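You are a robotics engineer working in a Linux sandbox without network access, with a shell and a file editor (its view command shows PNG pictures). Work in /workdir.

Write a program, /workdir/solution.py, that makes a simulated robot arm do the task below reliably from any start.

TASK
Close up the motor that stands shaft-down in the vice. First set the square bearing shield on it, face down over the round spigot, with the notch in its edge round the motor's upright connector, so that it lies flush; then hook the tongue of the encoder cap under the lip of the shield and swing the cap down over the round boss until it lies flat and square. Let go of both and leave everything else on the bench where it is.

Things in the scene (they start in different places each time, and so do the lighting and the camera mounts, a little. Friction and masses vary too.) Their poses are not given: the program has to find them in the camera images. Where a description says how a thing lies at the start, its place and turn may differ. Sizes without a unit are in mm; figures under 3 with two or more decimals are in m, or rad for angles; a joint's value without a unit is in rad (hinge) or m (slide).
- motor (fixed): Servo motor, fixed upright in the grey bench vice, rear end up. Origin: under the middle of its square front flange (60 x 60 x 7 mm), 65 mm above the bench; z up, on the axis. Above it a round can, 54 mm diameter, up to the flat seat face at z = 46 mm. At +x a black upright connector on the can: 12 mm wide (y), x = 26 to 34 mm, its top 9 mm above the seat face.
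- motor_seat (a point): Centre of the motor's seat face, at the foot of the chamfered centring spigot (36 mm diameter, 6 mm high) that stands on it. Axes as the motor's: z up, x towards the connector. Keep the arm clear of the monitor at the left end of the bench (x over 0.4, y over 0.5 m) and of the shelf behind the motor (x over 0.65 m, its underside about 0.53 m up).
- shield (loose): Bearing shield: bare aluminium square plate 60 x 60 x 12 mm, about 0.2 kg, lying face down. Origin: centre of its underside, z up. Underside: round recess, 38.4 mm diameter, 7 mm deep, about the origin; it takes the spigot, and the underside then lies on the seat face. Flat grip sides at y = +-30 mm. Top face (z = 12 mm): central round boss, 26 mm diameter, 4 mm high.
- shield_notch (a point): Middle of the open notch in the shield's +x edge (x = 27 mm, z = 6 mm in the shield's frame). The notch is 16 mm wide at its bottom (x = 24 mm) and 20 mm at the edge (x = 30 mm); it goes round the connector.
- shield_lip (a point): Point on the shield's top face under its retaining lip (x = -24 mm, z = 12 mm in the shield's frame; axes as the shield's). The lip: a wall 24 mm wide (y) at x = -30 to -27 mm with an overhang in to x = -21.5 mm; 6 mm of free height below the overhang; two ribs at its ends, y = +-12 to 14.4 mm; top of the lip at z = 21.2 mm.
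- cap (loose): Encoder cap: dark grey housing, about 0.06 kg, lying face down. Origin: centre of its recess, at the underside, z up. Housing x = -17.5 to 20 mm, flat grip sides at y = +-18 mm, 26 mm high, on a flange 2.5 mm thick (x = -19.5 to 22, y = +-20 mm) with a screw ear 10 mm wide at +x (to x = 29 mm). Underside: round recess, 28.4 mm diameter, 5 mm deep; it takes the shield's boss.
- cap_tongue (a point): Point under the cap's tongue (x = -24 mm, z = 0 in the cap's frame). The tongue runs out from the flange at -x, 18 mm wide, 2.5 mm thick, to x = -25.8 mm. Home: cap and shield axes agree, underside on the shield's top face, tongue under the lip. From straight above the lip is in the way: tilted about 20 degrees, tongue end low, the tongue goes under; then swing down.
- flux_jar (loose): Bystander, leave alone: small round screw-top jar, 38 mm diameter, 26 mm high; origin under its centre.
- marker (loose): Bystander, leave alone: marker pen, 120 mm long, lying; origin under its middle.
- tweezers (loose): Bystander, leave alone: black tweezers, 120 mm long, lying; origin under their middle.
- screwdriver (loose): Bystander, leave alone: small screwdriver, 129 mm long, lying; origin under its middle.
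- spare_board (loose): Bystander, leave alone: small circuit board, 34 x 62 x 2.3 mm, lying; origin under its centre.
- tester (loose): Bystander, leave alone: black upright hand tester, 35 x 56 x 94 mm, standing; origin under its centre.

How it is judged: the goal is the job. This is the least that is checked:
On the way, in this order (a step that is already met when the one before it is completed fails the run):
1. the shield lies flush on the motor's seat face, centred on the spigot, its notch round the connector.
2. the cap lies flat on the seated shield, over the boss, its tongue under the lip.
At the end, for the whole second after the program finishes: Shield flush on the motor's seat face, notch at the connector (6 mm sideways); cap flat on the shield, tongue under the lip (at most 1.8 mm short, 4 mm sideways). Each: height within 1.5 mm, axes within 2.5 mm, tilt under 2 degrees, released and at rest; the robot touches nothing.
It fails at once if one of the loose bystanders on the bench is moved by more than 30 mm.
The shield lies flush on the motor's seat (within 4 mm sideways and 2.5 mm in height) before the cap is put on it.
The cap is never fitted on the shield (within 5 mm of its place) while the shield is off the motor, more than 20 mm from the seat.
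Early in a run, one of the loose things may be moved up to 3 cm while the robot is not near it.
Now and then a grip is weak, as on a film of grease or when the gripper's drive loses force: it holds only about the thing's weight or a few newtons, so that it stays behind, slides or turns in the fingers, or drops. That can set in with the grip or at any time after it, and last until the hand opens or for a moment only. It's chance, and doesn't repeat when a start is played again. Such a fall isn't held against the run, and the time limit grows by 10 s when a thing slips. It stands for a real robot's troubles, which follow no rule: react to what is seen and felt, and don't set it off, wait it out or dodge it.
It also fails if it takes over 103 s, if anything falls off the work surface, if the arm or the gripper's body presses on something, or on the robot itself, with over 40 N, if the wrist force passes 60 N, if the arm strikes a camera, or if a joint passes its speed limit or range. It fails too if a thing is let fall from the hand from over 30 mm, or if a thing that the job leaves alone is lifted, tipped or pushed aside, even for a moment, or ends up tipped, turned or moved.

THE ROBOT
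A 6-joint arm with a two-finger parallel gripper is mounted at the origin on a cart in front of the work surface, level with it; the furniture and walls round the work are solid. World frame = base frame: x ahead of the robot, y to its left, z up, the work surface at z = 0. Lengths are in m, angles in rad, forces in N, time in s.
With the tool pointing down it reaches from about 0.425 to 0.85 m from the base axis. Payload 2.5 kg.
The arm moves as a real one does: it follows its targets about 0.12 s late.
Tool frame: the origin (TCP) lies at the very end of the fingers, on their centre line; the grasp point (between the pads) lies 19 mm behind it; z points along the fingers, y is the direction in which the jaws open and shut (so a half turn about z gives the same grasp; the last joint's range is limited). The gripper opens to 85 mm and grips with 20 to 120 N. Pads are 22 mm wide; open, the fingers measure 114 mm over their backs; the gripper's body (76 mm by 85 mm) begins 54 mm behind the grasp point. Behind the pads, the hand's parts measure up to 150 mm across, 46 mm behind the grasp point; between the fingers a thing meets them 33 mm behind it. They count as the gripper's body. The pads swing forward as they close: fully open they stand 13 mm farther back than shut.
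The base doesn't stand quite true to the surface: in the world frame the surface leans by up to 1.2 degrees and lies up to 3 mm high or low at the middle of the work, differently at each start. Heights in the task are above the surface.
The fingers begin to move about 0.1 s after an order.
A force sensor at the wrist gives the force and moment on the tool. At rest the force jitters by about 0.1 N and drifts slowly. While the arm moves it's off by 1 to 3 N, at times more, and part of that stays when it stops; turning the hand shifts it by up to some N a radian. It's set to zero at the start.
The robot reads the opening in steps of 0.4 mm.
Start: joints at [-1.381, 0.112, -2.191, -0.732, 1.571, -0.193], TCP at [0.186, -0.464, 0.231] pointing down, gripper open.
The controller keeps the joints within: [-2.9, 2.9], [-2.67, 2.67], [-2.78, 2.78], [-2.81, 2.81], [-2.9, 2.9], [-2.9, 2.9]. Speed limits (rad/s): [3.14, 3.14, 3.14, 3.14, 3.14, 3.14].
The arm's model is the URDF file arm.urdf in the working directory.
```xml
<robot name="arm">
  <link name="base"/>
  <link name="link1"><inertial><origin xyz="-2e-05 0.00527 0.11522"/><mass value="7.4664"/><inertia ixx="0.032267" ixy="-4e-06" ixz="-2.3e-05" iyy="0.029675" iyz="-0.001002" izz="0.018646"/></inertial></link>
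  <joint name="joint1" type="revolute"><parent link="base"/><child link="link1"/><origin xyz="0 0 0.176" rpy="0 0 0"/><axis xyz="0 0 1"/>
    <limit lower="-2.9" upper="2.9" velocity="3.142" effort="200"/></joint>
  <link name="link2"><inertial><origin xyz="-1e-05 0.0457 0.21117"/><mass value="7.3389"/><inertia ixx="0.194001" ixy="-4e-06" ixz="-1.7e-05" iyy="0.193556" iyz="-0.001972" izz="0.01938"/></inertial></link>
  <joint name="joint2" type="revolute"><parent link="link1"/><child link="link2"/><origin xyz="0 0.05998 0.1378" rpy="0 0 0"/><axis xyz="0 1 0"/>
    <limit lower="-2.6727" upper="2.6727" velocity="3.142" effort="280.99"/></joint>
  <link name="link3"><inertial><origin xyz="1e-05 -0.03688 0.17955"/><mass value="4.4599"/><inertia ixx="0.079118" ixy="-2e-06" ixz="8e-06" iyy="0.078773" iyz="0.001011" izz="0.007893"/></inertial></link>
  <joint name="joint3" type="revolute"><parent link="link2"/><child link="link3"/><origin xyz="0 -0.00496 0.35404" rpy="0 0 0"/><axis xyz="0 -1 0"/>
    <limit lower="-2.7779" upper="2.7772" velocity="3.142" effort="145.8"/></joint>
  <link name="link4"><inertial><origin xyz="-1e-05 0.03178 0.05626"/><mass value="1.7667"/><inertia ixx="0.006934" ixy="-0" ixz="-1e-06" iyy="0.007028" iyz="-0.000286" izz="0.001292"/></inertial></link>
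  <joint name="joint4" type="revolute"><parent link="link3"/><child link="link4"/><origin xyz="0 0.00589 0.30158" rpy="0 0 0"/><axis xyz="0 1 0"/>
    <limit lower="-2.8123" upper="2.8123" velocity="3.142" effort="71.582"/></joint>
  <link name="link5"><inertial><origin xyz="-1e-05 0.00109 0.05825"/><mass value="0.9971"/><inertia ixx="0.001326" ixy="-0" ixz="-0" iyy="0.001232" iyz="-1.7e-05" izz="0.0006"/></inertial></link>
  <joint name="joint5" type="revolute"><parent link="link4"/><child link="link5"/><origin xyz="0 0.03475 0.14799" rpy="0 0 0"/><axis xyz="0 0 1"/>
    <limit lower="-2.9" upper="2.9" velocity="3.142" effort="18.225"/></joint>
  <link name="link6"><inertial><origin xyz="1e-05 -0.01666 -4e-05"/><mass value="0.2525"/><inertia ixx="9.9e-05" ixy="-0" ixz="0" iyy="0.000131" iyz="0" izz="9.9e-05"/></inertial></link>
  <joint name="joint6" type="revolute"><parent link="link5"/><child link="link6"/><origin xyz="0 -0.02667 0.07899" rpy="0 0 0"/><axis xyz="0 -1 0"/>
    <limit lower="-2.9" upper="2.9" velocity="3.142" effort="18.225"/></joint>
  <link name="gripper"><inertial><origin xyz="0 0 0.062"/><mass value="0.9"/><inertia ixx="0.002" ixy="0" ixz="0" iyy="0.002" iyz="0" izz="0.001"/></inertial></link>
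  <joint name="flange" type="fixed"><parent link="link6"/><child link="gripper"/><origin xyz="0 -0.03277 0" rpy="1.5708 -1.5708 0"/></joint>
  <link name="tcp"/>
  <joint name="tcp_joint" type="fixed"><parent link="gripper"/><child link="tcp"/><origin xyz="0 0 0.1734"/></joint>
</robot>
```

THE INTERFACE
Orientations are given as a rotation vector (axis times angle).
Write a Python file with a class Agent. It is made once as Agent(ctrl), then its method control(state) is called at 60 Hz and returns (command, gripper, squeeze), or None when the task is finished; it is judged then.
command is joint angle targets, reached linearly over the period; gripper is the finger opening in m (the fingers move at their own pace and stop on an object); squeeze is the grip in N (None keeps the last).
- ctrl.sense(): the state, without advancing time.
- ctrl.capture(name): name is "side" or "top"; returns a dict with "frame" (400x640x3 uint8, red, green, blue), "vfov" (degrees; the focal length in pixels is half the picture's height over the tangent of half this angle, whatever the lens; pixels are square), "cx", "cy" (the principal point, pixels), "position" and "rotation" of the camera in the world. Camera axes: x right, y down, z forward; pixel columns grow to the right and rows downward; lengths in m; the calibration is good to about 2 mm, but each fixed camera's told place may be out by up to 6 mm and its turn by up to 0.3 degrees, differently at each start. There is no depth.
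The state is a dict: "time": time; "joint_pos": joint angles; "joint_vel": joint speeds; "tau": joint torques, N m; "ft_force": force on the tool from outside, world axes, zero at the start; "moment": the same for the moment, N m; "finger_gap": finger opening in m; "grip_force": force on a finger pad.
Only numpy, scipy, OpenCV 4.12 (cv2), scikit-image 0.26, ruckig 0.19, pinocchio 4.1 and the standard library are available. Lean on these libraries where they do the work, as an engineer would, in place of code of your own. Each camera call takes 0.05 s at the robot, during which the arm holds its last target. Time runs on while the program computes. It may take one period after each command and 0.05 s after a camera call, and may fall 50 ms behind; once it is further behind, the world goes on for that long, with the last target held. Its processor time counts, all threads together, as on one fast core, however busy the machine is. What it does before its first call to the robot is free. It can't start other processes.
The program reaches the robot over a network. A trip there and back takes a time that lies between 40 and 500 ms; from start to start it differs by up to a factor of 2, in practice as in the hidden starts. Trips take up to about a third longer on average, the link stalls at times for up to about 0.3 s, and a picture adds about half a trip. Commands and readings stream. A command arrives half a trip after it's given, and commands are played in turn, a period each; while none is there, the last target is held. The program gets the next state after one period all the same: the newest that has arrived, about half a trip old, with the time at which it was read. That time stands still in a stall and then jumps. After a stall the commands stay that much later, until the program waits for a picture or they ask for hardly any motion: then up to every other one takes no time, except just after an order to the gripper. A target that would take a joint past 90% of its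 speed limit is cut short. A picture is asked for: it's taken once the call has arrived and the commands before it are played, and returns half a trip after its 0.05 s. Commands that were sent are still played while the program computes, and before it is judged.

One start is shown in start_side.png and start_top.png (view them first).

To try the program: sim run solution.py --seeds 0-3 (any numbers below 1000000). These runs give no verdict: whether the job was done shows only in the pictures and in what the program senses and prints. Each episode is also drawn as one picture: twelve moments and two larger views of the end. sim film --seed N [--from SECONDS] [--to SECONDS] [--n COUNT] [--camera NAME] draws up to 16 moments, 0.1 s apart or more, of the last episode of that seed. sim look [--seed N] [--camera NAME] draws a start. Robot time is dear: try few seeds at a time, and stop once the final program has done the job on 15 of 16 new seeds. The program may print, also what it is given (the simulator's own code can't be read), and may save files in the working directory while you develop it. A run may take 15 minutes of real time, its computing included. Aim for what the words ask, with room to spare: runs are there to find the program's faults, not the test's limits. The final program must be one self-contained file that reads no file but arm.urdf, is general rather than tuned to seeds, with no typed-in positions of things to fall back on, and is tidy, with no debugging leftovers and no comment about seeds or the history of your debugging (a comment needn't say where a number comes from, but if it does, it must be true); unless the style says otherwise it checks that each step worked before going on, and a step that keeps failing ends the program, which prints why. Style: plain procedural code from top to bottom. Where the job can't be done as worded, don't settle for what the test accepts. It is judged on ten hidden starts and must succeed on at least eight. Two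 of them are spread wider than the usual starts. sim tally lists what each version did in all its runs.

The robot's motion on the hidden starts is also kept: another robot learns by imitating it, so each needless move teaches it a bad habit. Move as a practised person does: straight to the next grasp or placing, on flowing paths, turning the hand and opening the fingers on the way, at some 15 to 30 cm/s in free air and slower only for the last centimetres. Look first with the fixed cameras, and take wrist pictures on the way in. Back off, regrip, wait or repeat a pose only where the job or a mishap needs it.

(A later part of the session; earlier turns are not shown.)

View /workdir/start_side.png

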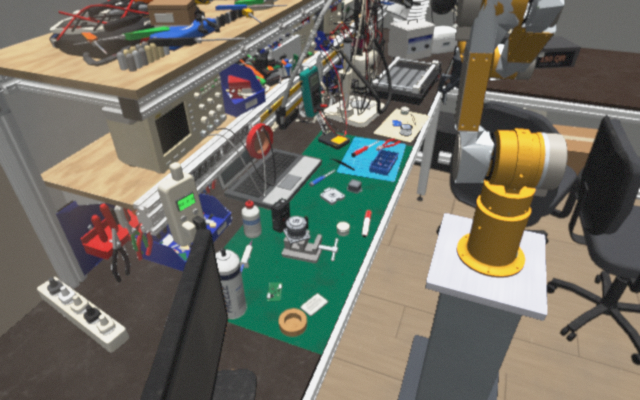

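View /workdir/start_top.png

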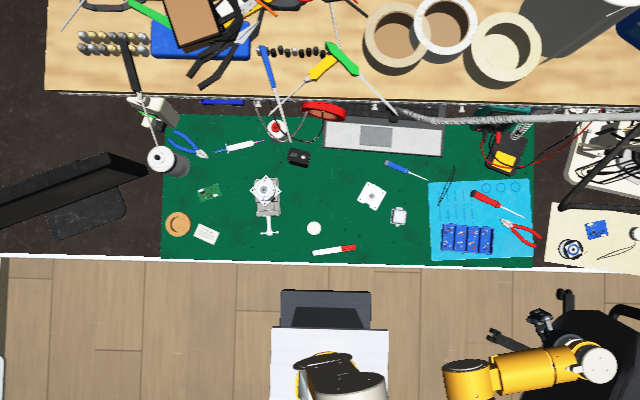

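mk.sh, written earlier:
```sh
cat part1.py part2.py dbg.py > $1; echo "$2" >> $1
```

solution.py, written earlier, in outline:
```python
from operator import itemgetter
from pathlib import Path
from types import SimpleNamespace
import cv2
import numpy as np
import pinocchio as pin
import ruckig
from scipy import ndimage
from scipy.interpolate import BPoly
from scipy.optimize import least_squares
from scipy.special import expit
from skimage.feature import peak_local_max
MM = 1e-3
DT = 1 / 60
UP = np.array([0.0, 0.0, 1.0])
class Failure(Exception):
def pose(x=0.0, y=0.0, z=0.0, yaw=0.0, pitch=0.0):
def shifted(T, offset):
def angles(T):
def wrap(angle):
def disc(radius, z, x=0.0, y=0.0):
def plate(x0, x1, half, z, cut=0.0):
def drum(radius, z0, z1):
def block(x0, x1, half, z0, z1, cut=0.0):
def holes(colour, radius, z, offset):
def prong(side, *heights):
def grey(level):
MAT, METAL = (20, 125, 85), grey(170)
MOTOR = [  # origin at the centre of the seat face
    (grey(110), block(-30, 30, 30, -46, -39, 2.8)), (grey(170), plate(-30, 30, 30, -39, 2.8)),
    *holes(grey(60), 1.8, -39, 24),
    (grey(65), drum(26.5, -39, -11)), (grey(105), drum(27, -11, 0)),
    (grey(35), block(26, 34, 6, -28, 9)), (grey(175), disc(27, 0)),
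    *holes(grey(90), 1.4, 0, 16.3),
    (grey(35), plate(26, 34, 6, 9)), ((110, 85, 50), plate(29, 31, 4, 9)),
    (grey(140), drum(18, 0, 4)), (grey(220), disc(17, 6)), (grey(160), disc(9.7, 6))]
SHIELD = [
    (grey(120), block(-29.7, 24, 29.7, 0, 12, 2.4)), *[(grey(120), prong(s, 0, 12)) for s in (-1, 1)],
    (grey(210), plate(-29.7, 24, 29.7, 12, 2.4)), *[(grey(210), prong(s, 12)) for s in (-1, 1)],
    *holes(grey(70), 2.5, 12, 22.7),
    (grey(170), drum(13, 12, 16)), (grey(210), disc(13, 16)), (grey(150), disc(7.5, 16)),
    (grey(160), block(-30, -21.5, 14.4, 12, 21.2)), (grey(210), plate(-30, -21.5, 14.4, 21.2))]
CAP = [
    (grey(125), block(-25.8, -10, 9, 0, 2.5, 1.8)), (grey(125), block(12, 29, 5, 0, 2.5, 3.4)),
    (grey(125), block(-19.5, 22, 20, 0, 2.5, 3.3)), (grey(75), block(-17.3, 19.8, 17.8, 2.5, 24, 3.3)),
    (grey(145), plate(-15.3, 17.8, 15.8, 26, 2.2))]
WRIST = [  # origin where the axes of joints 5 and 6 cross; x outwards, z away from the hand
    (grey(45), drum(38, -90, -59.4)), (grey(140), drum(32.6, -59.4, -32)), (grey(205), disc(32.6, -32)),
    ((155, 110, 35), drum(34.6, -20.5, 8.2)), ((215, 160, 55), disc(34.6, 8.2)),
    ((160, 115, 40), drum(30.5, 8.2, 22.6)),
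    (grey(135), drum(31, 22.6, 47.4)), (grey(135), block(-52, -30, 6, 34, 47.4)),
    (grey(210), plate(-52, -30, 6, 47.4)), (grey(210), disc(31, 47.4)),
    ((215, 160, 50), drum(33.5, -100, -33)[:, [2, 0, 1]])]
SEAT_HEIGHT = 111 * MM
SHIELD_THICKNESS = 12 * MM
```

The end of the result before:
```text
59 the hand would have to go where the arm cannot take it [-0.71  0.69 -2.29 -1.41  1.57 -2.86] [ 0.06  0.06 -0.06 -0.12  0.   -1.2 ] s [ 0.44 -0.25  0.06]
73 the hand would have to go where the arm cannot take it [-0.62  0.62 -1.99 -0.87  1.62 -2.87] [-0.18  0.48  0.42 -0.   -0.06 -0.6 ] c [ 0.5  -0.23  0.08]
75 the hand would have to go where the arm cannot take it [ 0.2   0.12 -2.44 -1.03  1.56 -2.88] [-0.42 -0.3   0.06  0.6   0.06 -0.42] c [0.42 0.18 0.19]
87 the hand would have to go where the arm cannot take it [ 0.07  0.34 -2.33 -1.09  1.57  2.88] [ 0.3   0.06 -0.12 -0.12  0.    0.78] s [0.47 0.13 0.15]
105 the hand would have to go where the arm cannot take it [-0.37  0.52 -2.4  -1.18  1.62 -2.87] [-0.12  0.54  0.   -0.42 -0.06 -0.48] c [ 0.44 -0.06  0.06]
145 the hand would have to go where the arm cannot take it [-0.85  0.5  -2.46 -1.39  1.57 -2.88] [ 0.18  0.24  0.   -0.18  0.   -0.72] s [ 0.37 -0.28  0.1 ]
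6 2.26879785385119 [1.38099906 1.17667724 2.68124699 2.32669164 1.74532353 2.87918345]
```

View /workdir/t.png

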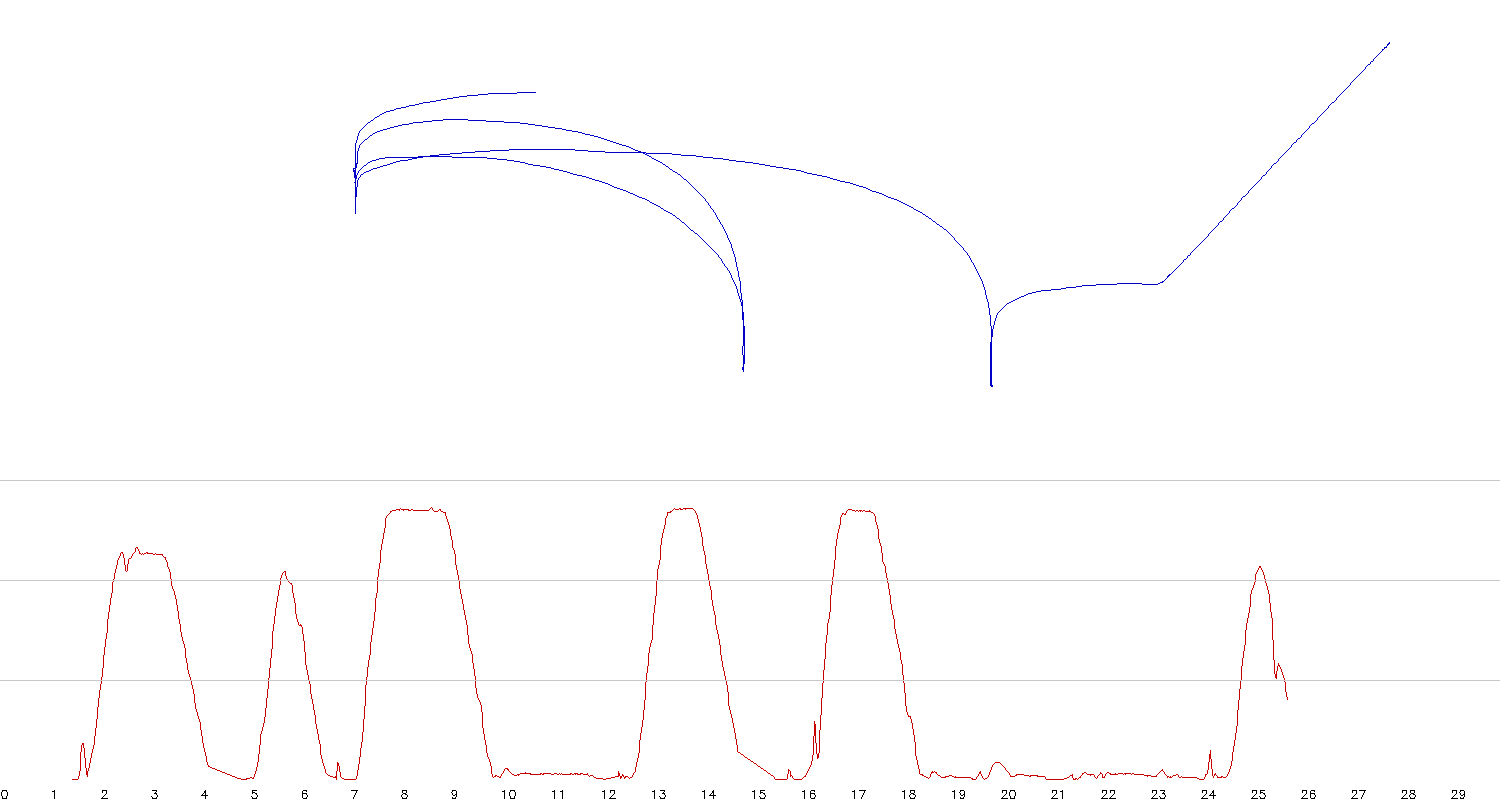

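```bash
cd /workdir; cat > t5.py <<'E'
import pickle,glob,os
from solution import *
np.set_printoptions(precision=2,suppress=True)
for fn in sorted(glob.glob('data/r_*'),key=os.path.getmtime)[-7:]:
    P,L,Mk=pickle.load(open(fn,'rb')); w=lambda s:wrist_at(s['joint_pos']).translation*1000
    print([round(s['time'],2) for s in (P[0]['st'],P[1]['st'],L[0][0],L[3][0])],w(P[0]['st']),w(P[1]['st']),w(L[0][0]),w(L[3][0]),wrist_at(L[0][1][0]).translation*1000, '| look',w(P[3]['st'])-w(P[2]['st']))
print(wrist_at(np.array([-1.381,0.112,-2.191,-0.732,1.571,-0.193])).translation*1000)
E
python3 t5.py
```

```text
[0.21, 0.47, 0.0, 1.38] [ 186.31 -463.98  463.09] [ 186.3  -463.99  463.1 ] [ 186.3  -463.97  463.05] [ 186.3  -463.99  463.1 ] [ 186.3  -463.97  463.05] | look [ 0.09  0.13 -0.13]
[0.18, 0.45, 0.0, 1.57] [ 186.18 -463.25  457.57] [ 186.18 -463.23  457.47] [ 186.17 -463.23  457.43] [ 186.18 -463.23  457.5 ] [ 186.17 -463.23  457.43] | look [ 0.09  0.1  -0.07]
[0.2, 0.49, 0.0, 1.48] [ 186.33 -463.97  463.08] [ 186.33 -463.98  463.11] [ 186.32 -463.97  463.06] [ 186.33 -463.98  463.11] [ 186.32 -463.97  463.06] | look [ 0.1   0.17 -0.23]
[0.17, 0.39, 0.0, 1.29] [ 186.4  -464.72  460.66] [ 186.4  -464.73  460.67] [ 186.39 -464.71  460.63] [ 186.4  -464.72  460.67] [ 186.4  -464.71  460.63] | look [ 0.07  0.11 -0.07]
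[0.23, 0.55, 0.0, 2.08] [ 186.2  -463.27  457.48] [ 186.19 -463.26  457.46] [ 186.19 -463.26  457.44] [ 186.2  -463.27  457.48] [ 186.19 -463.26  457.43] | look [ 0.11  0.18 -0.13]
[0.17, 0.39, 0.0, 1.44] [ 186.16 -463.24  457.56] [ 186.14 -463.25  457.46] [ 186.15 -463.24  457.43] [ 186.15 -463.24  457.48] [ 186.15 -463.24  457.43] | look [ 0.1   0.1  -0.11]
[0.18, 0.41, 0.0, 1.22] [ 186.14 -463.28  457.58] [ 186.13 -463.27  457.45] [ 186.12 -463.27  457.43] [ 186.13 -463.28  457.5 ] [ 186.13 -463.27  457.43] | look [ 0.13  0.13 -0.13]
[ 186.54 -463.97  463.97]
```

```bash
cd /workdir; sed -n '1,/the arm$/p' solution.py; awk 'length>120{print FILENAME": "FNR}' solution.py; grep -n 'INJECT\|mark(\|SCORES\|DBG\|seed' solution.py
```

```bash
cd /workdir; sim run solution.py --seeds 200-207
```

```text
"""Close up the motor: seat the bearing shield, then hook in the encoder cap and swing it down.

The parts are found by fitting rendered models to the two fixed cameras' pictures. The cameras'
told poses are corrected by sighting the arm's own wrist. Every contact is made by feel.
"""
from operator import itemgetter
from pathlib import Path
from types import SimpleNamespace

import cv2
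import numpy as np
import pinocchio as pin
import ruckig
from scipy import ndimage
from scipy.interpolate import BPoly
from scipy.optimize import least_squares
from scipy.special import expit
from skimage.feature import peak_local_max

cv2.setNumThreads(1)

MM = 1e-3
DT = 1 / 60
UP = np.array([0.0, 0.0, 1.0])


class Failure(Exception):
    """The job cannot go on; the message says why."""


def pose(x=0.0, y=0.0, z=0.0, yaw=0.0, pitch=0.0):
    return pin.SE3(pin.rpy.rpyToMatrix(0.0, pitch, yaw), np.array([x, y, z], float))


def shifted(T, offset):
    return pin.SE3(T.rotation, T.translation + offset)


def angles(T):
    return pin.rpy.matrixToRpy(T.rotation)


def wrap(angle):
    return (angle + np.pi) % (2 * np.pi) - np.pi


# ---------------------------------------------------------------- shapes
# A shape is a list of convex pieces (rough colour, corner points), painted in order. Sizes in mm.

def disc(radius, z, x=0.0, y=0.0):
    a = np.linspace(0, 2 * np.pi, 20 if radius > 5 else 8, endpoint=False)
    return np.c_[x + radius * np.cos(a), y + radius * np.sin(a), np.full(a.size, z)] * MM


def plate(x0, x1, half, z, cut=0.0):
    edge = (x0, half - cut), (x0 + cut, half), (x1 - cut, half), (x1, half - cut)
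    return np.array([[x, side * y, z] for side in (-1, 1) for x, y in edge]) * MM


def drum(radius, z0, z1):
    return np.vstack([disc(radius, z0), disc(radius, z1)])


def block(x0, x1, half, z0, z1, cut=0.0):
    return np.vstack([plate(x0, x1, half, z0, cut), plate(x0, x1, half, z1, cut)])


def holes(colour, radius, z, offset):
    return [(colour, disc(radius, z, x, y)) for x in (-offset, offset) for y in (-offset, offset)]


def prong(side, *heights):
    """The shield's corner on one side of the notch."""
    edge = (18, 8), (24, 8), (29.7, 10), (29.7, 27.3), (27.3, 29.7), (18, 29.7)
    return np.array([[x, side * y, z] for x, y in edge for z in heights]) * MM


def grey(level):
    return level, level, level


MAT, METAL = (20, 125, 85), grey(170)
MOTOR = [  # origin at the centre of the seat face
    (grey(110), block(-30, 30, 30, -46, -39, 2.8)), (grey(170), plate(-30, 30, 30, -39, 2.8)),
    *holes(grey(60), 1.8, -39, 24),
    (grey(65), drum(26.5, -39, -11)), (grey(105), drum(27, -11, 0)),
    (grey(35), block(26, 34, 6, -28, 9)), (grey(175), disc(27, 0)),
    *holes(grey(90), 1.4, 0, 16.3),
    (grey(35), plate(26, 34, 6, 9)), ((110, 85, 50), plate(29, 31, 4, 9)),
    (grey(140), drum(18, 0, 4)), (grey(220), disc(17, 6)), (grey(160), disc(9.7, 6))]
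SHIELD = [
    (grey(120), block(-29.7, 24, 29.7, 0, 12, 2.4)), *[(grey(120), prong(s, 0, 12)) for s in (-1, 1)],
    (grey(210), plate(-29.7, 24, 29.7, 12, 2.4)), *[(grey(210), prong(s, 12)) for s in (-1, 1)],
    *holes(grey(70), 2.5, 12, 22.7),
    (grey(170), drum(13, 12, 16)), (grey(210), disc(13, 16)), (grey(150), disc(7.5, 16)),
    (grey(160), block(-30, -21.5, 14.4, 12, 21.2)), (grey(210), plate(-30, -21.5, 14.4, 21.2))]
CAP = [
    (grey(125), block(-25.8, -10, 9, 0, 2.5, 1.8)), (grey(125), block(12, 29, 5, 0, 2.5, 3.4)),
    (grey(125), block(-19.5, 22, 20, 0, 2.5, 3.3)), (grey(75), block(-17.3, 19.8, 17.8, 2.5, 24, 3.3)),
    (grey(145), plate(-15.3, 17.8, 15.8, 26, 2.2))]
WRIST = [  # origin where the axes of joints 5 and 6 cross; x outwards, z away from the hand
    (grey(45), drum(38, -90, -59.4)), (grey(140), drum(32.6, -59.4, -32)), (grey(205), disc(32.6, -32)),
    ((155, 110, 35), drum(34.6, -20.5, 8.2)), ((215, 160, 55), disc(34.6, 8.2)),
    ((160, 115, 40), drum(30.5, 8.2, 22.6)),
    (grey(135), drum(31, 22.6, 47.4)), (grey(135), block(-52, -30, 6, 34, 47.4)),
    (grey(210), plate(-52, -30, 6, 47.4)), (grey(210), disc(31, 47.4)),
    ((215, 160, 50), drum(33.5, -100, -33)[:, [2, 0, 1]])]

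SEAT_HEIGHT = 111 * MM
SHIELD_THICKNESS = 12 * MM


def placed(shape, T):
    return [(colour, points @ T.rotation.T + T.translation) for colour, points in shape]


# ---------------------------------------------------------------- pictures

BLUR = {"top": 0.28, "side": 0.55}  # softness of an edge, pixels
NOISE = {"top": 0.07, "side": 0.25}  # error of a sighting, pixels
CHANNELS = np.float32([[1 / 3, 1, 0.5], [1 / 3, -1, 0.5], [1 / 3, 0, -1]])  # brightness and two tints
SLIDE_AND_TURN = np.eye(6)[[0, 1, 5]]
TURN = np.eye(6)[[5]]
ANY_WAY = np.eye(6)


def as_view(cameras, name, shot):
    told = pin.SE3(pin.exp3(np.array(shot["rotation"], float)), np.array(shot["position"], float))
    focal = shot["frame"].shape[0] / 2 / np.tan(np.radians(shot["vfov"]) / 2)
    camera = cameras.setdefault(name, SimpleNamespace(
        told=told, pose=told, focal=focal, centre=np.array([shot["cx"], shot["cy"]]),
        blur=BLUR[name], noise=NOISE[name]))
    return SimpleNamespace(camera=camera, image=np.float32(shot["frame"]) @ CHANNELS)


def project(camera, points):
    p = (points - camera.pose.translation) @ camera.pose.rotation
    return p[..., :2] / p[..., 2:] * camera.focal + camera.centre


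def on_level(camera, pixel, z):
    ray = camera.pose.rotation @ np.r_[(pixel - camera.centre) / camera.focal, 1.0]
    return camera.pose.translation + ray * (z - camera.pose.translation[2]) / ray[2]


def outlines(camera, pieces):
    return [(colour, cv2.convexHull(np.float32(project(camera, points)))[:, 0]) for colour, points in pieces]


def render(hulls, pixels, blur):
    """Each colour's share of each pixel (2 x n), and the share left to the background."""
    shares, clear = {}, np.ones(pixels.shape[1], np.float32)
    for colour, hull in reversed(hulls):
        edge = np.diff(hull, axis=0, append=hull[:1])
        normal = edge[:, ::-1] * np.float32([1, -1]) / (np.hypot(*edge.T)[:, None] + 1e-9)
        outside = (normal @ pixels - (normal * hull).sum(1)[:, None]).max(0)
        cover = clear * expit(-outside / blur)
        shares[colour] = shares.get(colour, 0) + cover
        clear = clear - cover
    return shares, clear


def stamp(camera, shape, T, outline, ground):
    """A small picture of the shape, the mask of what it is sure of, and its origin's pixel in it."""
    hulls = outlines(camera, placed(shape, T))
    corners = np.vstack([hull for _, hull in hulls])
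    low, high = np.floor(corners.min(0)) - 2, np.ceil(corners.max(0)) + 3
    grid = np.float32(np.meshgrid(np.arange(low[0], high[0]), np.arange(low[1], high[1])))
    shares, clear = render(hulls, grid.reshape(2, -1), camera.blur)
    rgb = np.outer(clear, ground) + sum(np.outer(share, colour) for colour, share in shares.items())
    mask = np.uint8(clear < 0.3).reshape(grid.shape[1:])
    if outline:
        mask = cv2.dilate(mask, np.ones((5, 5), np.uint8))
    return np.float32(rgb @ CHANNELS).reshape(*mask.shape, 3), mask, project(camera, T.translation) - low


def match(view, shape, T, reach, outline=False, ground=MAT):
    """Slide the shape over the picture by up to `reach` pixels: the best correlation and its pose.
    With `outline`, only the outline against the green mat is compared, which the lighting doesn't alter."""
    template, mask, origin = stamp(view.camera, shape, T, outline, ground)
    corner = np.int32(np.round(project(view.camera, T.translation) - origin))
    low, high = np.maximum(corner - reach, 0), np.maximum(corner + reach + mask.shape[::-1], 0)
    window = view.image[low[1]:high[1], low[0]:high[0]]
    if np.less(window.shape[:2], mask.shape).any():
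        return 0.0, T
    if outline:
        window, template = window[..., 1], template[..., 1]
    scores = cv2.matchTemplate(window, template, cv2.TM_CCOEFF_NORMED, mask=mask)
    _, score, _, spot = cv2.minMaxLoc(np.nan_to_num(scores, posinf=0))
    return score, pin.SE3(T.rotation, on_level(view.camera, low + spot + origin, T.translation[2]))


def patch(view, pieces, margin):
    """The pixels on and round the pieces, their colours, and the background carried in from outside."""
    hulls = [hull for _, hull in outlines(view.camera, pieces)]
    low = np.maximum(np.vstack(hulls).min(0).astype(int) - 8, 0)
    high = np.vstack(hulls).max(0).astype(int) + 9
    image = view.image[low[1]:high[1], low[0]:high[0]]
    outside = np.ones(image.shape[:2], np.uint8)
    for hull in hulls:
        cv2.fillConvexPoly(outside, np.int32((hull - low) * 16), 0, shift=4)
    near = ndimage.distance_transform_edt(outside) <= margin
    rows, cols = ndimage.distance_transform_edt(near, return_distances=False, return_indices=True)
    return np.float32(np.argwhere(near)[:, ::-1] + low).T, image[near], image[rows[near], cols[near]]


def misfit(view, pieces, pixels, seen, background, weight):
    """Picture minus rendering, with the colour and shading of each face chosen to suit the picture."""
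    shares, clear = render(outlines(view.camera, pieces), pixels, view.camera.blur)
    flat = np.array(list(shares.values()), float).T
    u, v = (pixels - pixels.mean(1, keepdims=True))[:, :, None] / 10
    basis = np.hstack([flat, flat * u, flat * v]) * weight
    wanted = (seen - clear[:, None] * background) * weight
    ridge = np.diag(np.repeat([1e-4, 0.05, 0.05], len(shares)))
    return wanted - basis @ np.linalg.solve(basis.T @ basis + ridge, basis.T @ wanted)


def fit(views, shape, T, freedom, scenery=(), margins=(3.2, 2.2)):
    """Refine a pose along the rows of `freedom`; also returns the remaining error in grey levels."""
    def stepped(x):
        step = (x - 1) @ freedom
        return pin.SE3(pin.exp3(step[3:] / 30) @ T.rotation, T.translation + step[:3] * MM)

    def errors(x, weights):
        pieces = [*scenery, *placed(shape, stepped(x))]
        return [misfit(view, pieces, *p, w) for view, p, w in zip(views, patches, weights)]

    start = np.ones(len(freedom))
    for margin in margins:
        patches = [patch(view, [*scenery, *placed(shape, T)], margin) for view in views]
        weights = [1 / np.hypot(1, np.linalg.norm(e, axis=1, keepdims=True) / 40)
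                   for e in errors(start, [1.0] * len(views))]
        best = least_squares(lambda x: np.vstack(errors(x, weights)).ravel(), start,
                             diff_step=0.03, max_nfev=5, ftol=3e-3)
        T = stepped(best.x)
    return T, np.sqrt(np.mean(best.fun ** 2))


def sight(view, shape, T, turn=False):
    """Fit the shape across the line of sight of one camera."""
    ray = T.translation - view.camera.pose.translation
    across = np.c_[np.linalg.svd(ray[None])[2][1:], np.zeros((2, 3))]
    return fit([view], shape, T, np.vstack([across, TURN]) if turn else across)[0]


def grey_spots(top, height, radius):
    """Centres of the colourless patches within the arm's reach that have about this inner radius."""
    colourless = np.hypot(top.image[..., 1], top.image[..., 2]) < 55
    room = ndimage.gaussian_filter(ndimage.distance_transform_edt(colourless), 1)
    room *= (top.camera.pose.translation[2] - height) / top.camera.focal
    for row, col in peak_local_max(room, min_distance=7, threshold_abs=0.65 * radius):
        spot = on_level(top.camera, np.array([col, row]), height)
        bright = top.image[row - 4:row + 5, col - 4:col + 5, 0].mean() > 60
        if bright and room[row, col] < 1.6 * radius and 0.35 < spot[0] < 0.68 and abs(spot[1]) < 0.46:
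            yield spot


def find(views, part, height):
    """Search for a part that stands level at about this height; None if there is none.
    The side view counts for little, as things may stand in its way."""
    top, side = views
    candidates = []
    for spot in grey_spots(top, height, part.radius):
        score, T = max((match(top, part.shape, pose(*spot, yaw), part.reach, part.loose)
                        for yaw in np.radians(np.arange(0, 360, 18))), key=itemgetter(0))
        candidates.append((score + 0.15 * match(side, part.shape, T, 8)[0], T))
    if not candidates:
        return None
    best, ends = max(candidates, key=itemgetter(0))[1], []
    for turn in (0, np.pi):
        T, error = fit([top], part.shape, best * pose(yaw=turn), SLIDE_AND_TURN)
        score = match(top, part.shape, T, 1, part.loose)[0]
        ends.append((error * (1 - score), score, T))
    _, score, T = min(ends, key=itemgetter(0))
    return T if score > part.least_score else None


# ---------------------------------------------------------------- calibration

def bench_height(bench, point):
    return bench[0] + bench[1:] @ (point[:2] - [0.5, 0.0])


def sight_wrist(scene, view, wrist):
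    """Note where a camera sees the wrist, whose place is known from the joint angles."""
    score, T = match(view, WRIST, wrist, 7)
    if score > 0.7:
        seen = project(view.camera, sight(view, WRIST, T).translation)
        scene.wrist_sightings.append((view.camera, wrist.translation.copy(), seen))
    return score > 0.7


def sight_part(views, part, T):
    """Note where both cameras see a part, and which way it is turned."""
    top, side = views
    above = sight(top, part.shape, T, turn=True)
    score, aside = match(side, part.shape, above, 8)
    aside = sight(side, part.shape, aside, turn=True)
    part.sightings = [(top.camera, project(top.camera, above.translation))]
    yaw = angles(above)[2]
    if score > 0.74:
        part.sightings.append((side.camera, project(side.camera, aside.translation)))
        yaw += 0.3 * wrap(angles(aside)[2] - yaw)
    part.pose = pose(*above.translation, yaw)


def adjust(scene):
    """Solve for the cameras' errors, the bench's height and lean, and the parts' places together."""
    cameras = list(scene.cameras.values())
    spread = np.r_[np.tile(np.repeat([4 * MM, 0.003], 3), 2), 2.5 * MM, 0.012, 0.012]

    def residuals(x):
        errors = x[:15] * spread
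        for camera, error in zip(cameras, errors[:12].reshape(2, 6)):
            camera.pose = pin.SE3(pin.exp3(error[3:]) @ camera.told.rotation, camera.told.translation + error[:3])
        scene.bench = errors[12:]
        out = [x[:15]]
        for camera, point, seen in scene.wrist_sightings:
            out.append((project(camera, point) - seen) / camera.noise)
        for part, place in zip(scene.parts, x[15:].reshape(-1, 2) * MM):
            part.pose = pin.SE3(part.pose.rotation, np.r_[place, bench_height(scene.bench, place) + part.height])
            out += [(project(camera, part.pose.translation) - seen) / camera.noise for camera, seen in part.sightings]
        return np.concatenate(out)

    start = np.r_[np.zeros(15), np.ravel([part.pose.translation[:2] for part in scene.parts]) / MM]
    best = least_squares(residuals, start, loss="soft_l1", f_scale=2)
    residuals(best.x)


# ---------------------------------------------------------------- the arm
```

```text
seed 200: ran (27.89 s, 1.23 s of it while the program computed)
  peaks (forces smoothed over 0.04 s; joint_speed as a share of its limit): {'wrist_N': 10.1, 'joint_speed': 0.64}
  printed:
    The shield and the cap are on the motor.
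seed 201: ran (30.17 s, 1.06 s of it while the program computed)
  peaks (forces smoothed over 0.04 s; joint_speed as a share of its limit): {'wrist_N': 19.75, 'joint_speed': 0.35}
  printed:
    The shield and the cap are on the motor.
seed 202: ran (30.11 s, 1.38 s of it while the program computed)
  peaks (forces smoothed over 0.04 s; joint_speed as a share of its limit): {'wrist_N': 20.21, 'joint_speed': 0.31}
  printed:
    The shield and the cap are on the motor.
seed 203: ran (29.67 s, 1.46 s of it while the program computed)
  peaks (forces smoothed over 0.04 s; joint_speed as a share of its limit): {'wrist_N': 24.35, 'joint_speed': 0.33}
  printed:
    The shield and the cap are on the motor.
seed 204: ran (29.4 s, 1.28 s of it while the program computed)
  peaks (forces smoothed over 0.04 s; joint_speed as a share of its limit): {'wrist_N': 24.81, 'joint_speed': 0.51}
  printed:
    The shield and the cap are on the motor.
seed 205: ran (29.24 s, 1.18 s of it while the program computed)
  peaks (forces smoothed over 0.04 s; joint_speed as a share of its limit): {'wrist_N': 27.76, 'joint_speed': 0.34}
  printed:
    The shield and the cap are on the motor.
seed 206: ran (36.1 s, 1.78 s of it while the program computed)
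  peaks (forces smoothed over 0.04 s; joint_speed as a share of its limit): {'wrist_N': 8.09, 'joint_speed': 0.3}
  printed:
    The shield slipped or met something on the way.
    Trying the shield again, from the bench.
    The shield and the cap are on the motor.
seed 207: ran (34.79 s, 2.32 s of it while the program computed)
  peaks (forces smoothed over 0.04 s; joint_speed as a share of its limit): {'wrist_N': 8.7, 'joint_speed': 0.37}
  printed:
    The shield slipped or met something on the way.
    Trying the shield again, from the bench.
    The shield and the cap are on the motor.
seed 200 drawn, picture: /workdir/pics/film_52_200.png
seed 201 drawn, picture: /workdir/pics/film_52_201.png
seed 202 drawn, picture: /workdir/pics/film_52_202.png
seed 203 drawn, picture: /workdir/pics/film_52_203.png
seed 204 drawn, picture: /workdir/pics/film_52_204.png
seed 205 drawn, picture: /workdir/pics/film_52_205.png
seed 206 drawn, picture: /workdir/pics/film_52_206.png
seed 207 drawn, picture: /workdir/pics/film_52_207.png
8 run
```

```bash
cd /workdir; sim run solution.py --seeds 208-215 | grep -v drawn; python3 - <<'E'
import cv2,glob,numpy as np
T=[]
for s in range(200,216):
    im=cv2.imread(sorted(glob.glob('pics/film_*_%d.png'%s))[-1])
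    a=cv2.resize(im[675+250:675+345,600+215:600+310],(240,240),interpolation=cv2.INTER_CUBIC); b=cv2.resize(im[675+170:675+270,165:265],(240,240),interpolation=cv2.INTER_CUBIC)
    r=cv2.convertScaleAbs(np.hstack([a,b]),alpha=1.5); cv2.putText(r,str(s),(5,15),0,.5,(0,0,255)); T.append(r)
cv2.imwrite('t.png',np.vstack([np.hstack(T[i:i+4]) for i in range(0,16,4)]))
E
```

View /workdir/t.png

```text
seed 208: ran (29.43 s, 1.21 s of it while the program computed)
  peaks (forces smoothed over 0.04 s; joint_speed as a share of its limit): {'wrist_N': 20.77, 'joint_speed': 0.34}
  printed:
    The shield and the cap are on the motor.
seed 209: ran (43.96 s, 2.27 s of it while the program computed)
  peaks (forces smoothed over 0.04 s; joint_speed as a share of its limit): {'wrist_N': 15.45, 'joint_speed': 0.35}
  printed:
    The shield slipped or met something on the way.
    Trying the shield again, from the bench.
    The shield slipped or met something on the way.
    Trying the shield again, from the bench.
    The shield and the cap are on the motor.
seed 210: ran (28.94 s, 1.47 s of it while the program computed)
  peaks (forces smoothed over 0.04 s; joint_speed as a share of its limit): {'wrist_N': 16.23, 'joint_speed': 0.37}
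  printed:
    The shield and the cap are on the motor.
seed 211: ran (31.1 s, 1.82 s of it while the program computed)
  peaks (forces smoothed over 0.04 s; joint_speed as a share of its limit): {'wrist_N': 28.42, 'joint_speed': 0.27}
  printed:
    The shield and the cap are on the motor.
seed 212: ran (37.43 s, 2.01 s of it while the program computed)
  peaks (forces smoothed over 0.04 s; joint_speed as a share of its limit): {'wrist_N': 29.48, 'joint_speed': 0.33}
  printed:
    The shield slipped or met something on the way.
    Trying the shield again, from the bench.
    The shield and the cap are on the motor.
seed 213: ran (29.24 s, 1.47 s of it while the program computed)
  peaks (forces smoothed over 0.04 s; joint_speed as a share of its limit): {'wrist_N': 22.44, 'joint_speed': 0.34}
  printed:
    The shield and the cap are on the motor.
seed 214: ran (29.57 s, 1.41 s of it while the program computed)
  peaks (forces smoothed over 0.04 s; joint_speed as a share of its limit): {'wrist_N': 27.78, 'joint_speed': 0.55}
  printed:
    The shield and the cap are on the motor.
seed 215: ran (29.99 s, 1.35 s of it while the program computed)
  peaks (forces smoothed over 0.04 s; joint_speed as a share of its limit): {'wrist_N': 14.89, 'joint_speed': 0.35}
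  printed:
    The shield and the cap are on the motor.
8 run
```

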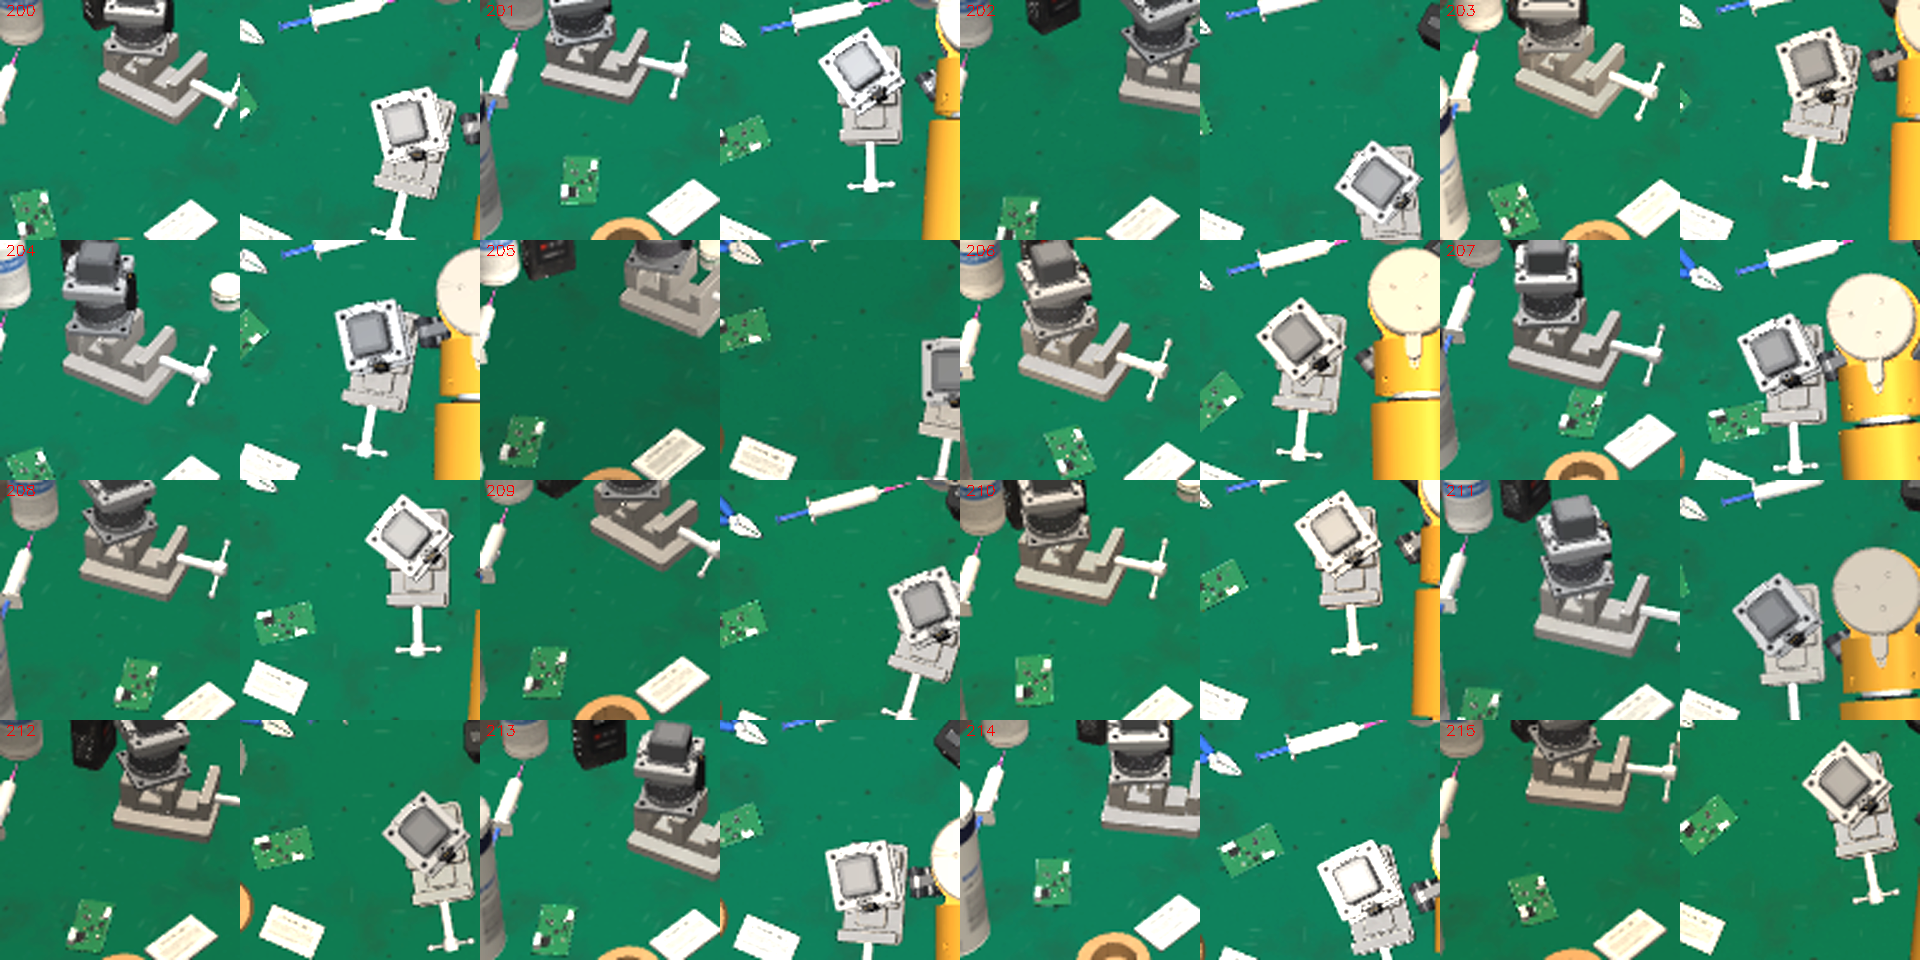

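```bash
cd /workdir; python3 - <<'E'
import cv2,glob,numpy as np
T=[]
for s in range(200,216):
    im=cv2.imread(sorted(glob.glob('pics/film_*_%d.png'%s))[-1])
    a=im[0:225,0:300][70:190,80:210]; b=im[450:675,900:1200][70:190,80:210]
    d=cv2.convertScaleAbs(cv2.addWeighted(a,.5,cv2.absdiff(a,b),3,0))
    r=cv2.resize(d,(455,420),interpolation=cv2.INTER_CUBIC); cv2.putText(r,str(s),(5,15),0,.5,(0,0,255)); T.append(r)
cv2.imwrite('t.png',np.vstack([np.hstack(T[i:i+4]) for i in range(0,16,4)]))
E
sim film --seed 209 --from 6 --to 22 --n 16; sim tally | tail -8
```

View /workdir/t.png

```text
picture: /workdir/pics/part_1_209.png
version 13, devB.py: 2 runs, on seeds 11-12; peak wrist force 26 N, highest fall 0 mm, largest shift of a thing to be left alone 0 mm
version 14, dev.py: 1 runs, on seeds 9; peak wrist force 10 N, highest fall 0 mm, largest shift of a thing to be left alone 0 mm
version 15, devB.py: 1 runs, on seeds 13; peak wrist force 9 N, highest fall 0 mm, largest shift of a thing to be left alone 0 mm
version 16, devC.py: 1 runs, on seeds 14; peak wrist force 10 N, highest fall 0 mm, largest shift of a thing to be left alone 0 mm
version 17, devC.py: 1 runs, on seeds 14; peak wrist force 23 N, highest fall 1 mm, largest shift of a thing to be left alone 0 mm
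version 18, dev.py: 6 runs, on seeds 100-105; peak wrist force 29 N, highest fall 0 mm, largest shift of a thing to be left alone 0 mm
version 19, devA.py: 1 runs, on seeds 0; peak wrist force 1 N, highest fall 0 mm, largest shift of a thing to be left alone 0 mm
version 20, solution.py as it stands: 16 runs, on seeds 200-215; peak wrist force 30 N, highest fall 0 mm, largest shift of a thing to be left alone 0 mm
```

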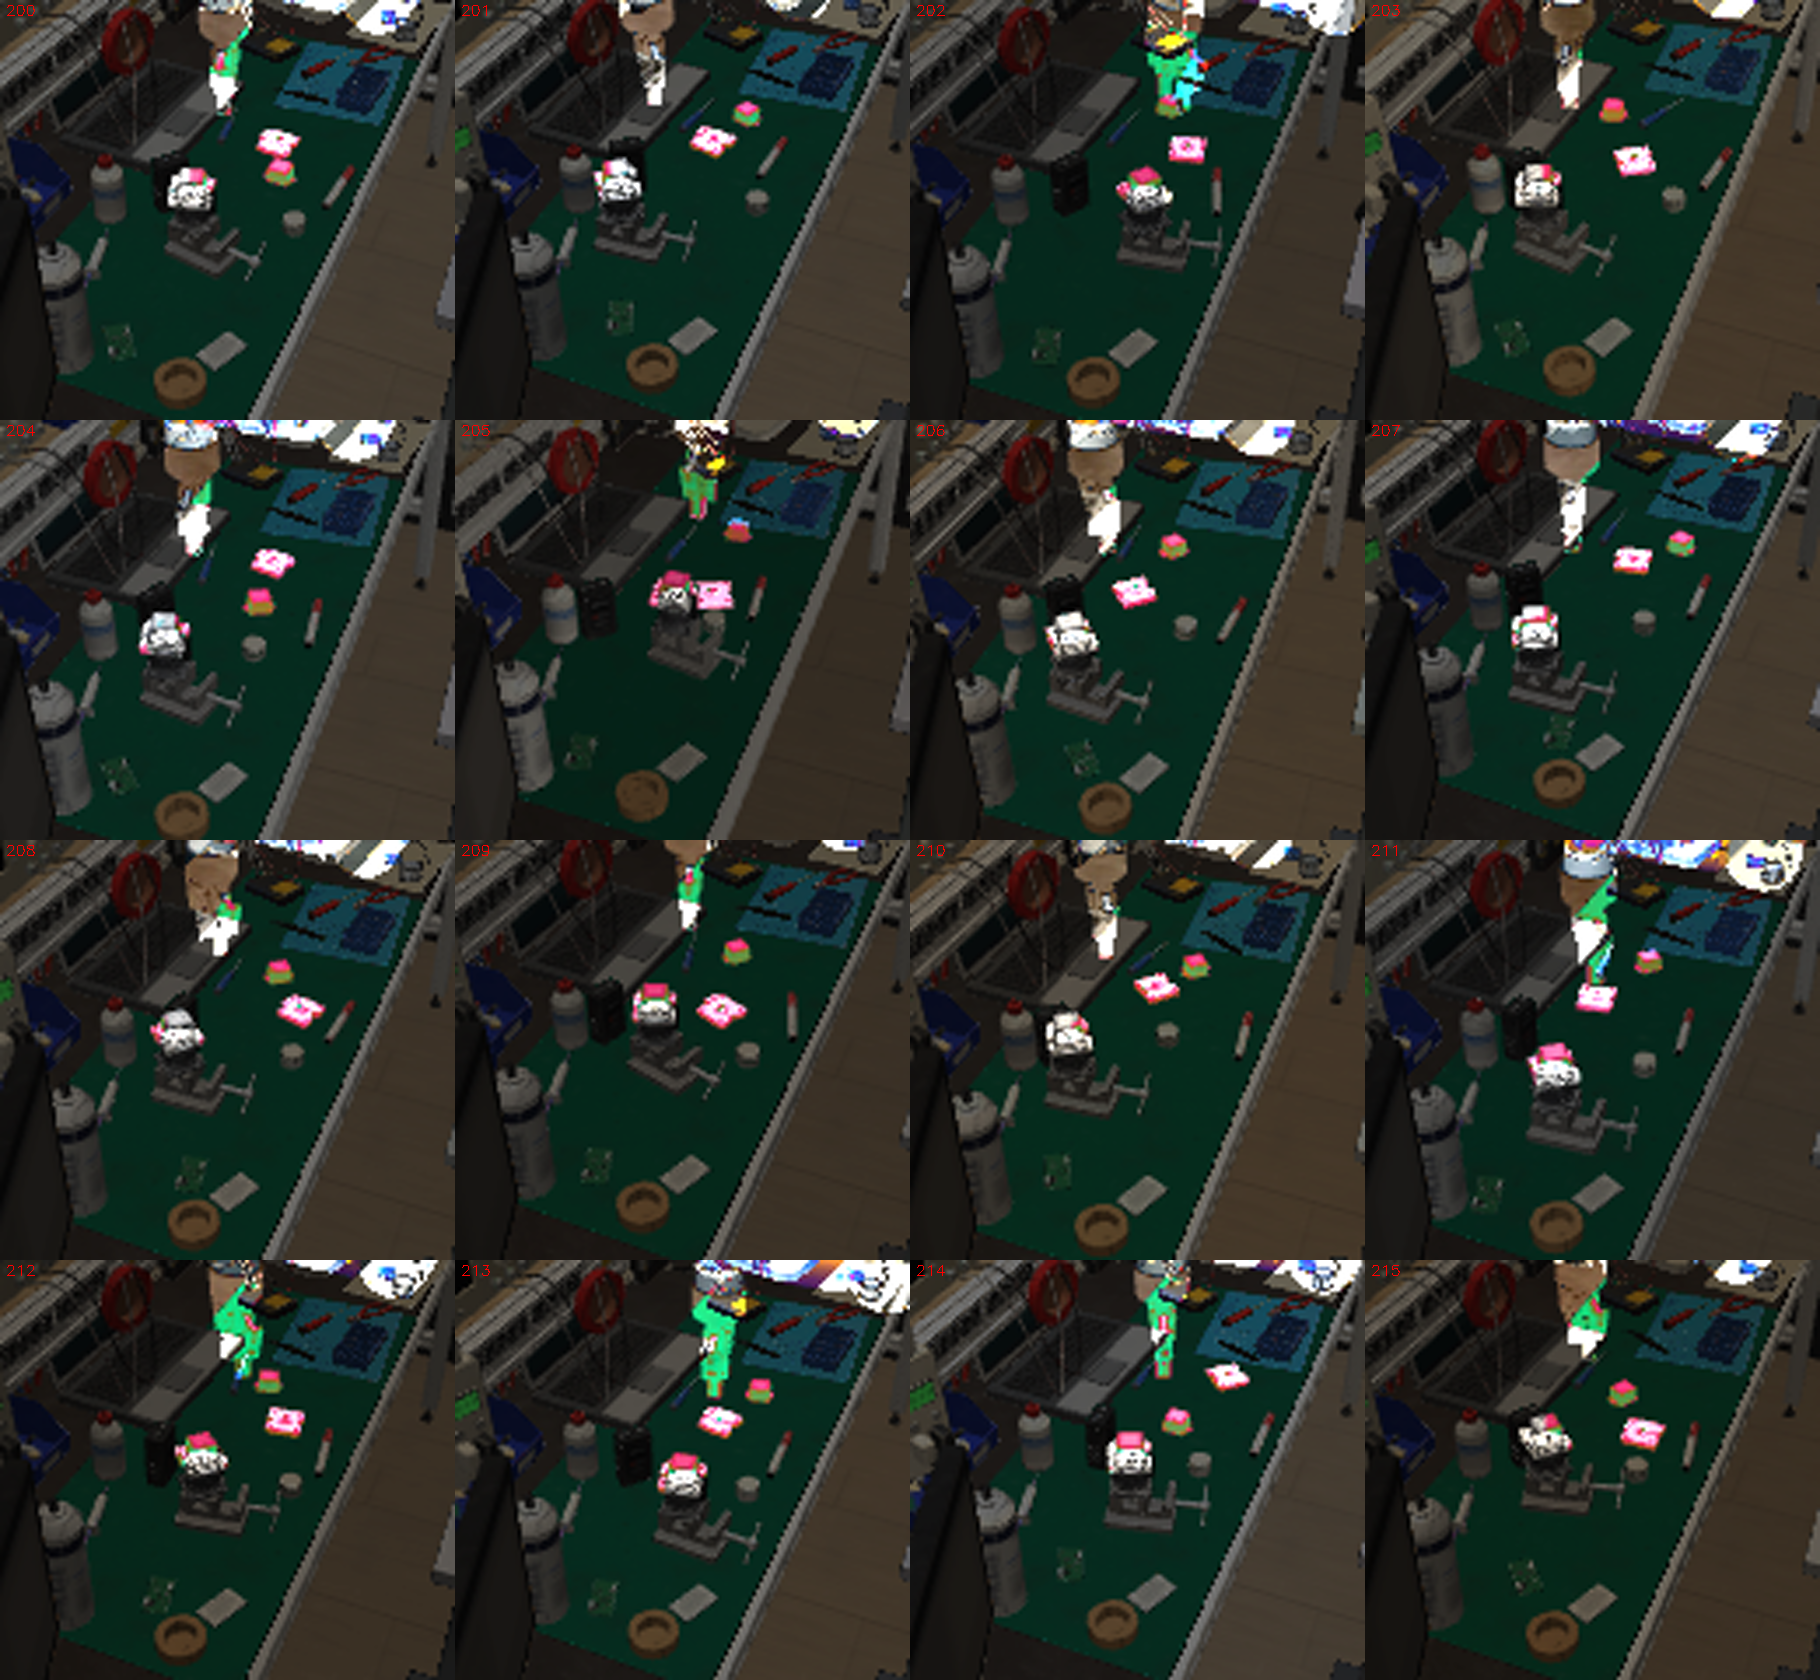

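View /workdir/pics/part_1_209.png

```bash
cd /workdir; sim tally | cut -c1-220; mkdir -p dev && mv data part?.py dbg.py dev*.py exp1.py grab.py v*.py t?.py lg.py jt.py sw.py pv.py chk.py ends.py replay.py dry.py prof.py mk.sh *.txt o?.png s.png t.png dev/; rm -rf __pycache__; ls
```

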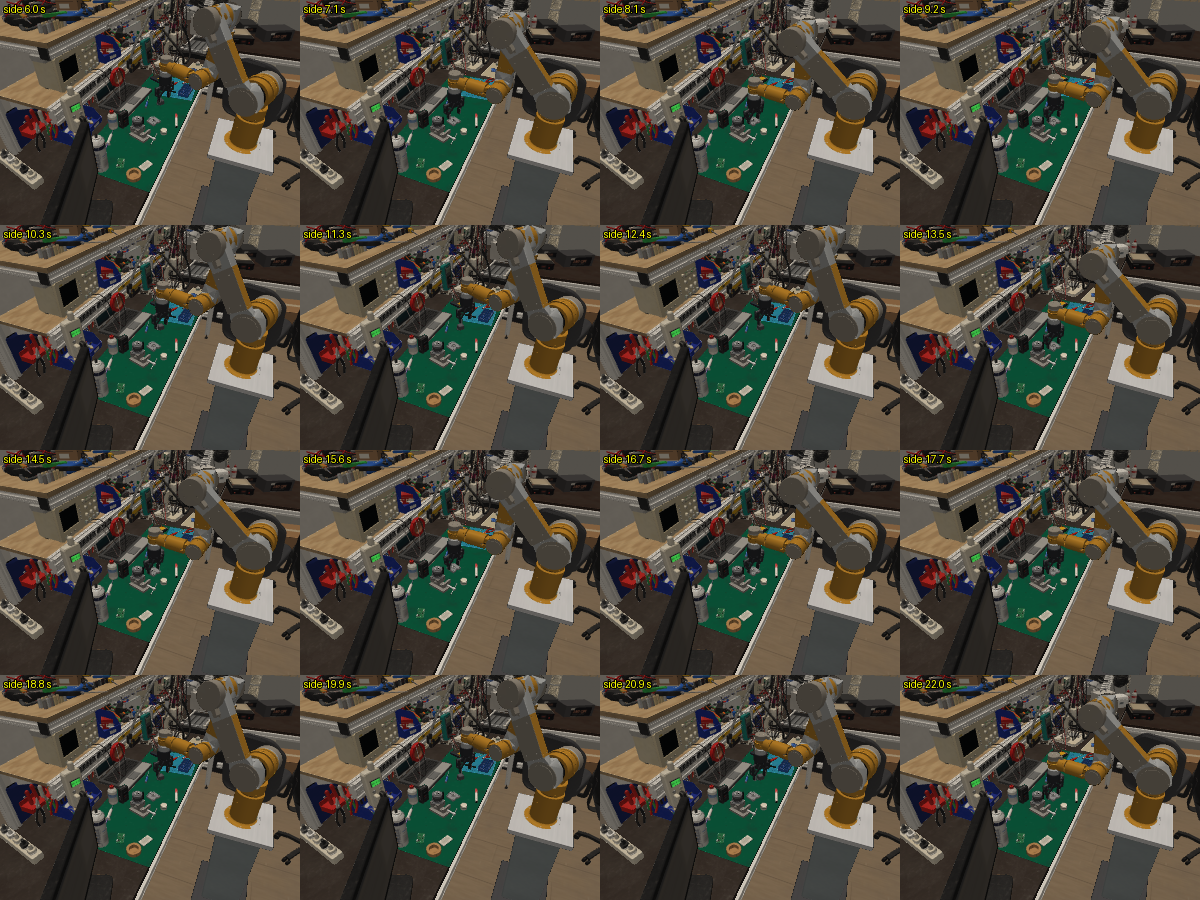

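```text
versions 1-8: 26 runs
version 9, devA.py: 2 runs, on seeds 7-8; peak wrist force 22 N, highest fall 132 mm, largest shift of a thing to be left alone 44 mm
version 10, devB.py: 1 runs, on seeds 9; peak wrist force 56 N, highest fall 0 mm, largest shift of a thing to be left alone 0 mm
version 11, devC.py: 1 runs, on seeds 10; peak wrist force 22 N, highest fall 1 mm, largest shift of a thing to be left alone 0 mm
version 12, dev.py: 1 runs, on seeds 9; peak wrist force 6 N, highest fall 0 mm, largest shift of a thing to be left alone 0 mm
version 13, devB.py: 2 runs, on seeds 11-12; peak wrist force 26 N, highest fall 0 mm, largest shift of a thing to be left alone 0 mm
version 14, dev.py: 1 runs, on seeds 9; peak wrist force 10 N, highest fall 0 mm, largest shift of a thing to be left alone 0 mm
version 15, devB.py: 1 runs, on seeds 13; peak wrist force 9 N, highest fall 0 mm, largest shift of a thing to be left alone 0 mm
version 16, devC.py: 1 runs, on seeds 14; peak wrist force 10 N, highest fall 0 mm, largest shift of a thing to be left alone 0 mm
version 17, devC.py: 1 runs, on seeds 14; peak wrist force 23 N, highest fall 1 mm, largest shift of a thing to be left alone 0 mm
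version 18, dev.py: 6 runs, on seeds 100-105; peak wrist force 29 N, highest fall 0 mm, largest shift of a thing to be left alone 0 mm
version 19, devA.py: 1 runs, on seeds 0; peak wrist force 1 N, highest fall 0 mm, largest shift of a thing to be left alone 0 mm
version 20, solution.py as it stands: 16 runs, on seeds 200-215; peak wrist force 30 N, highest fall 0 mm, largest shift of a thing to be left alone 0 mm
arm.urdf
dev
pics
solution.py
start_side.png
start_top.png
```

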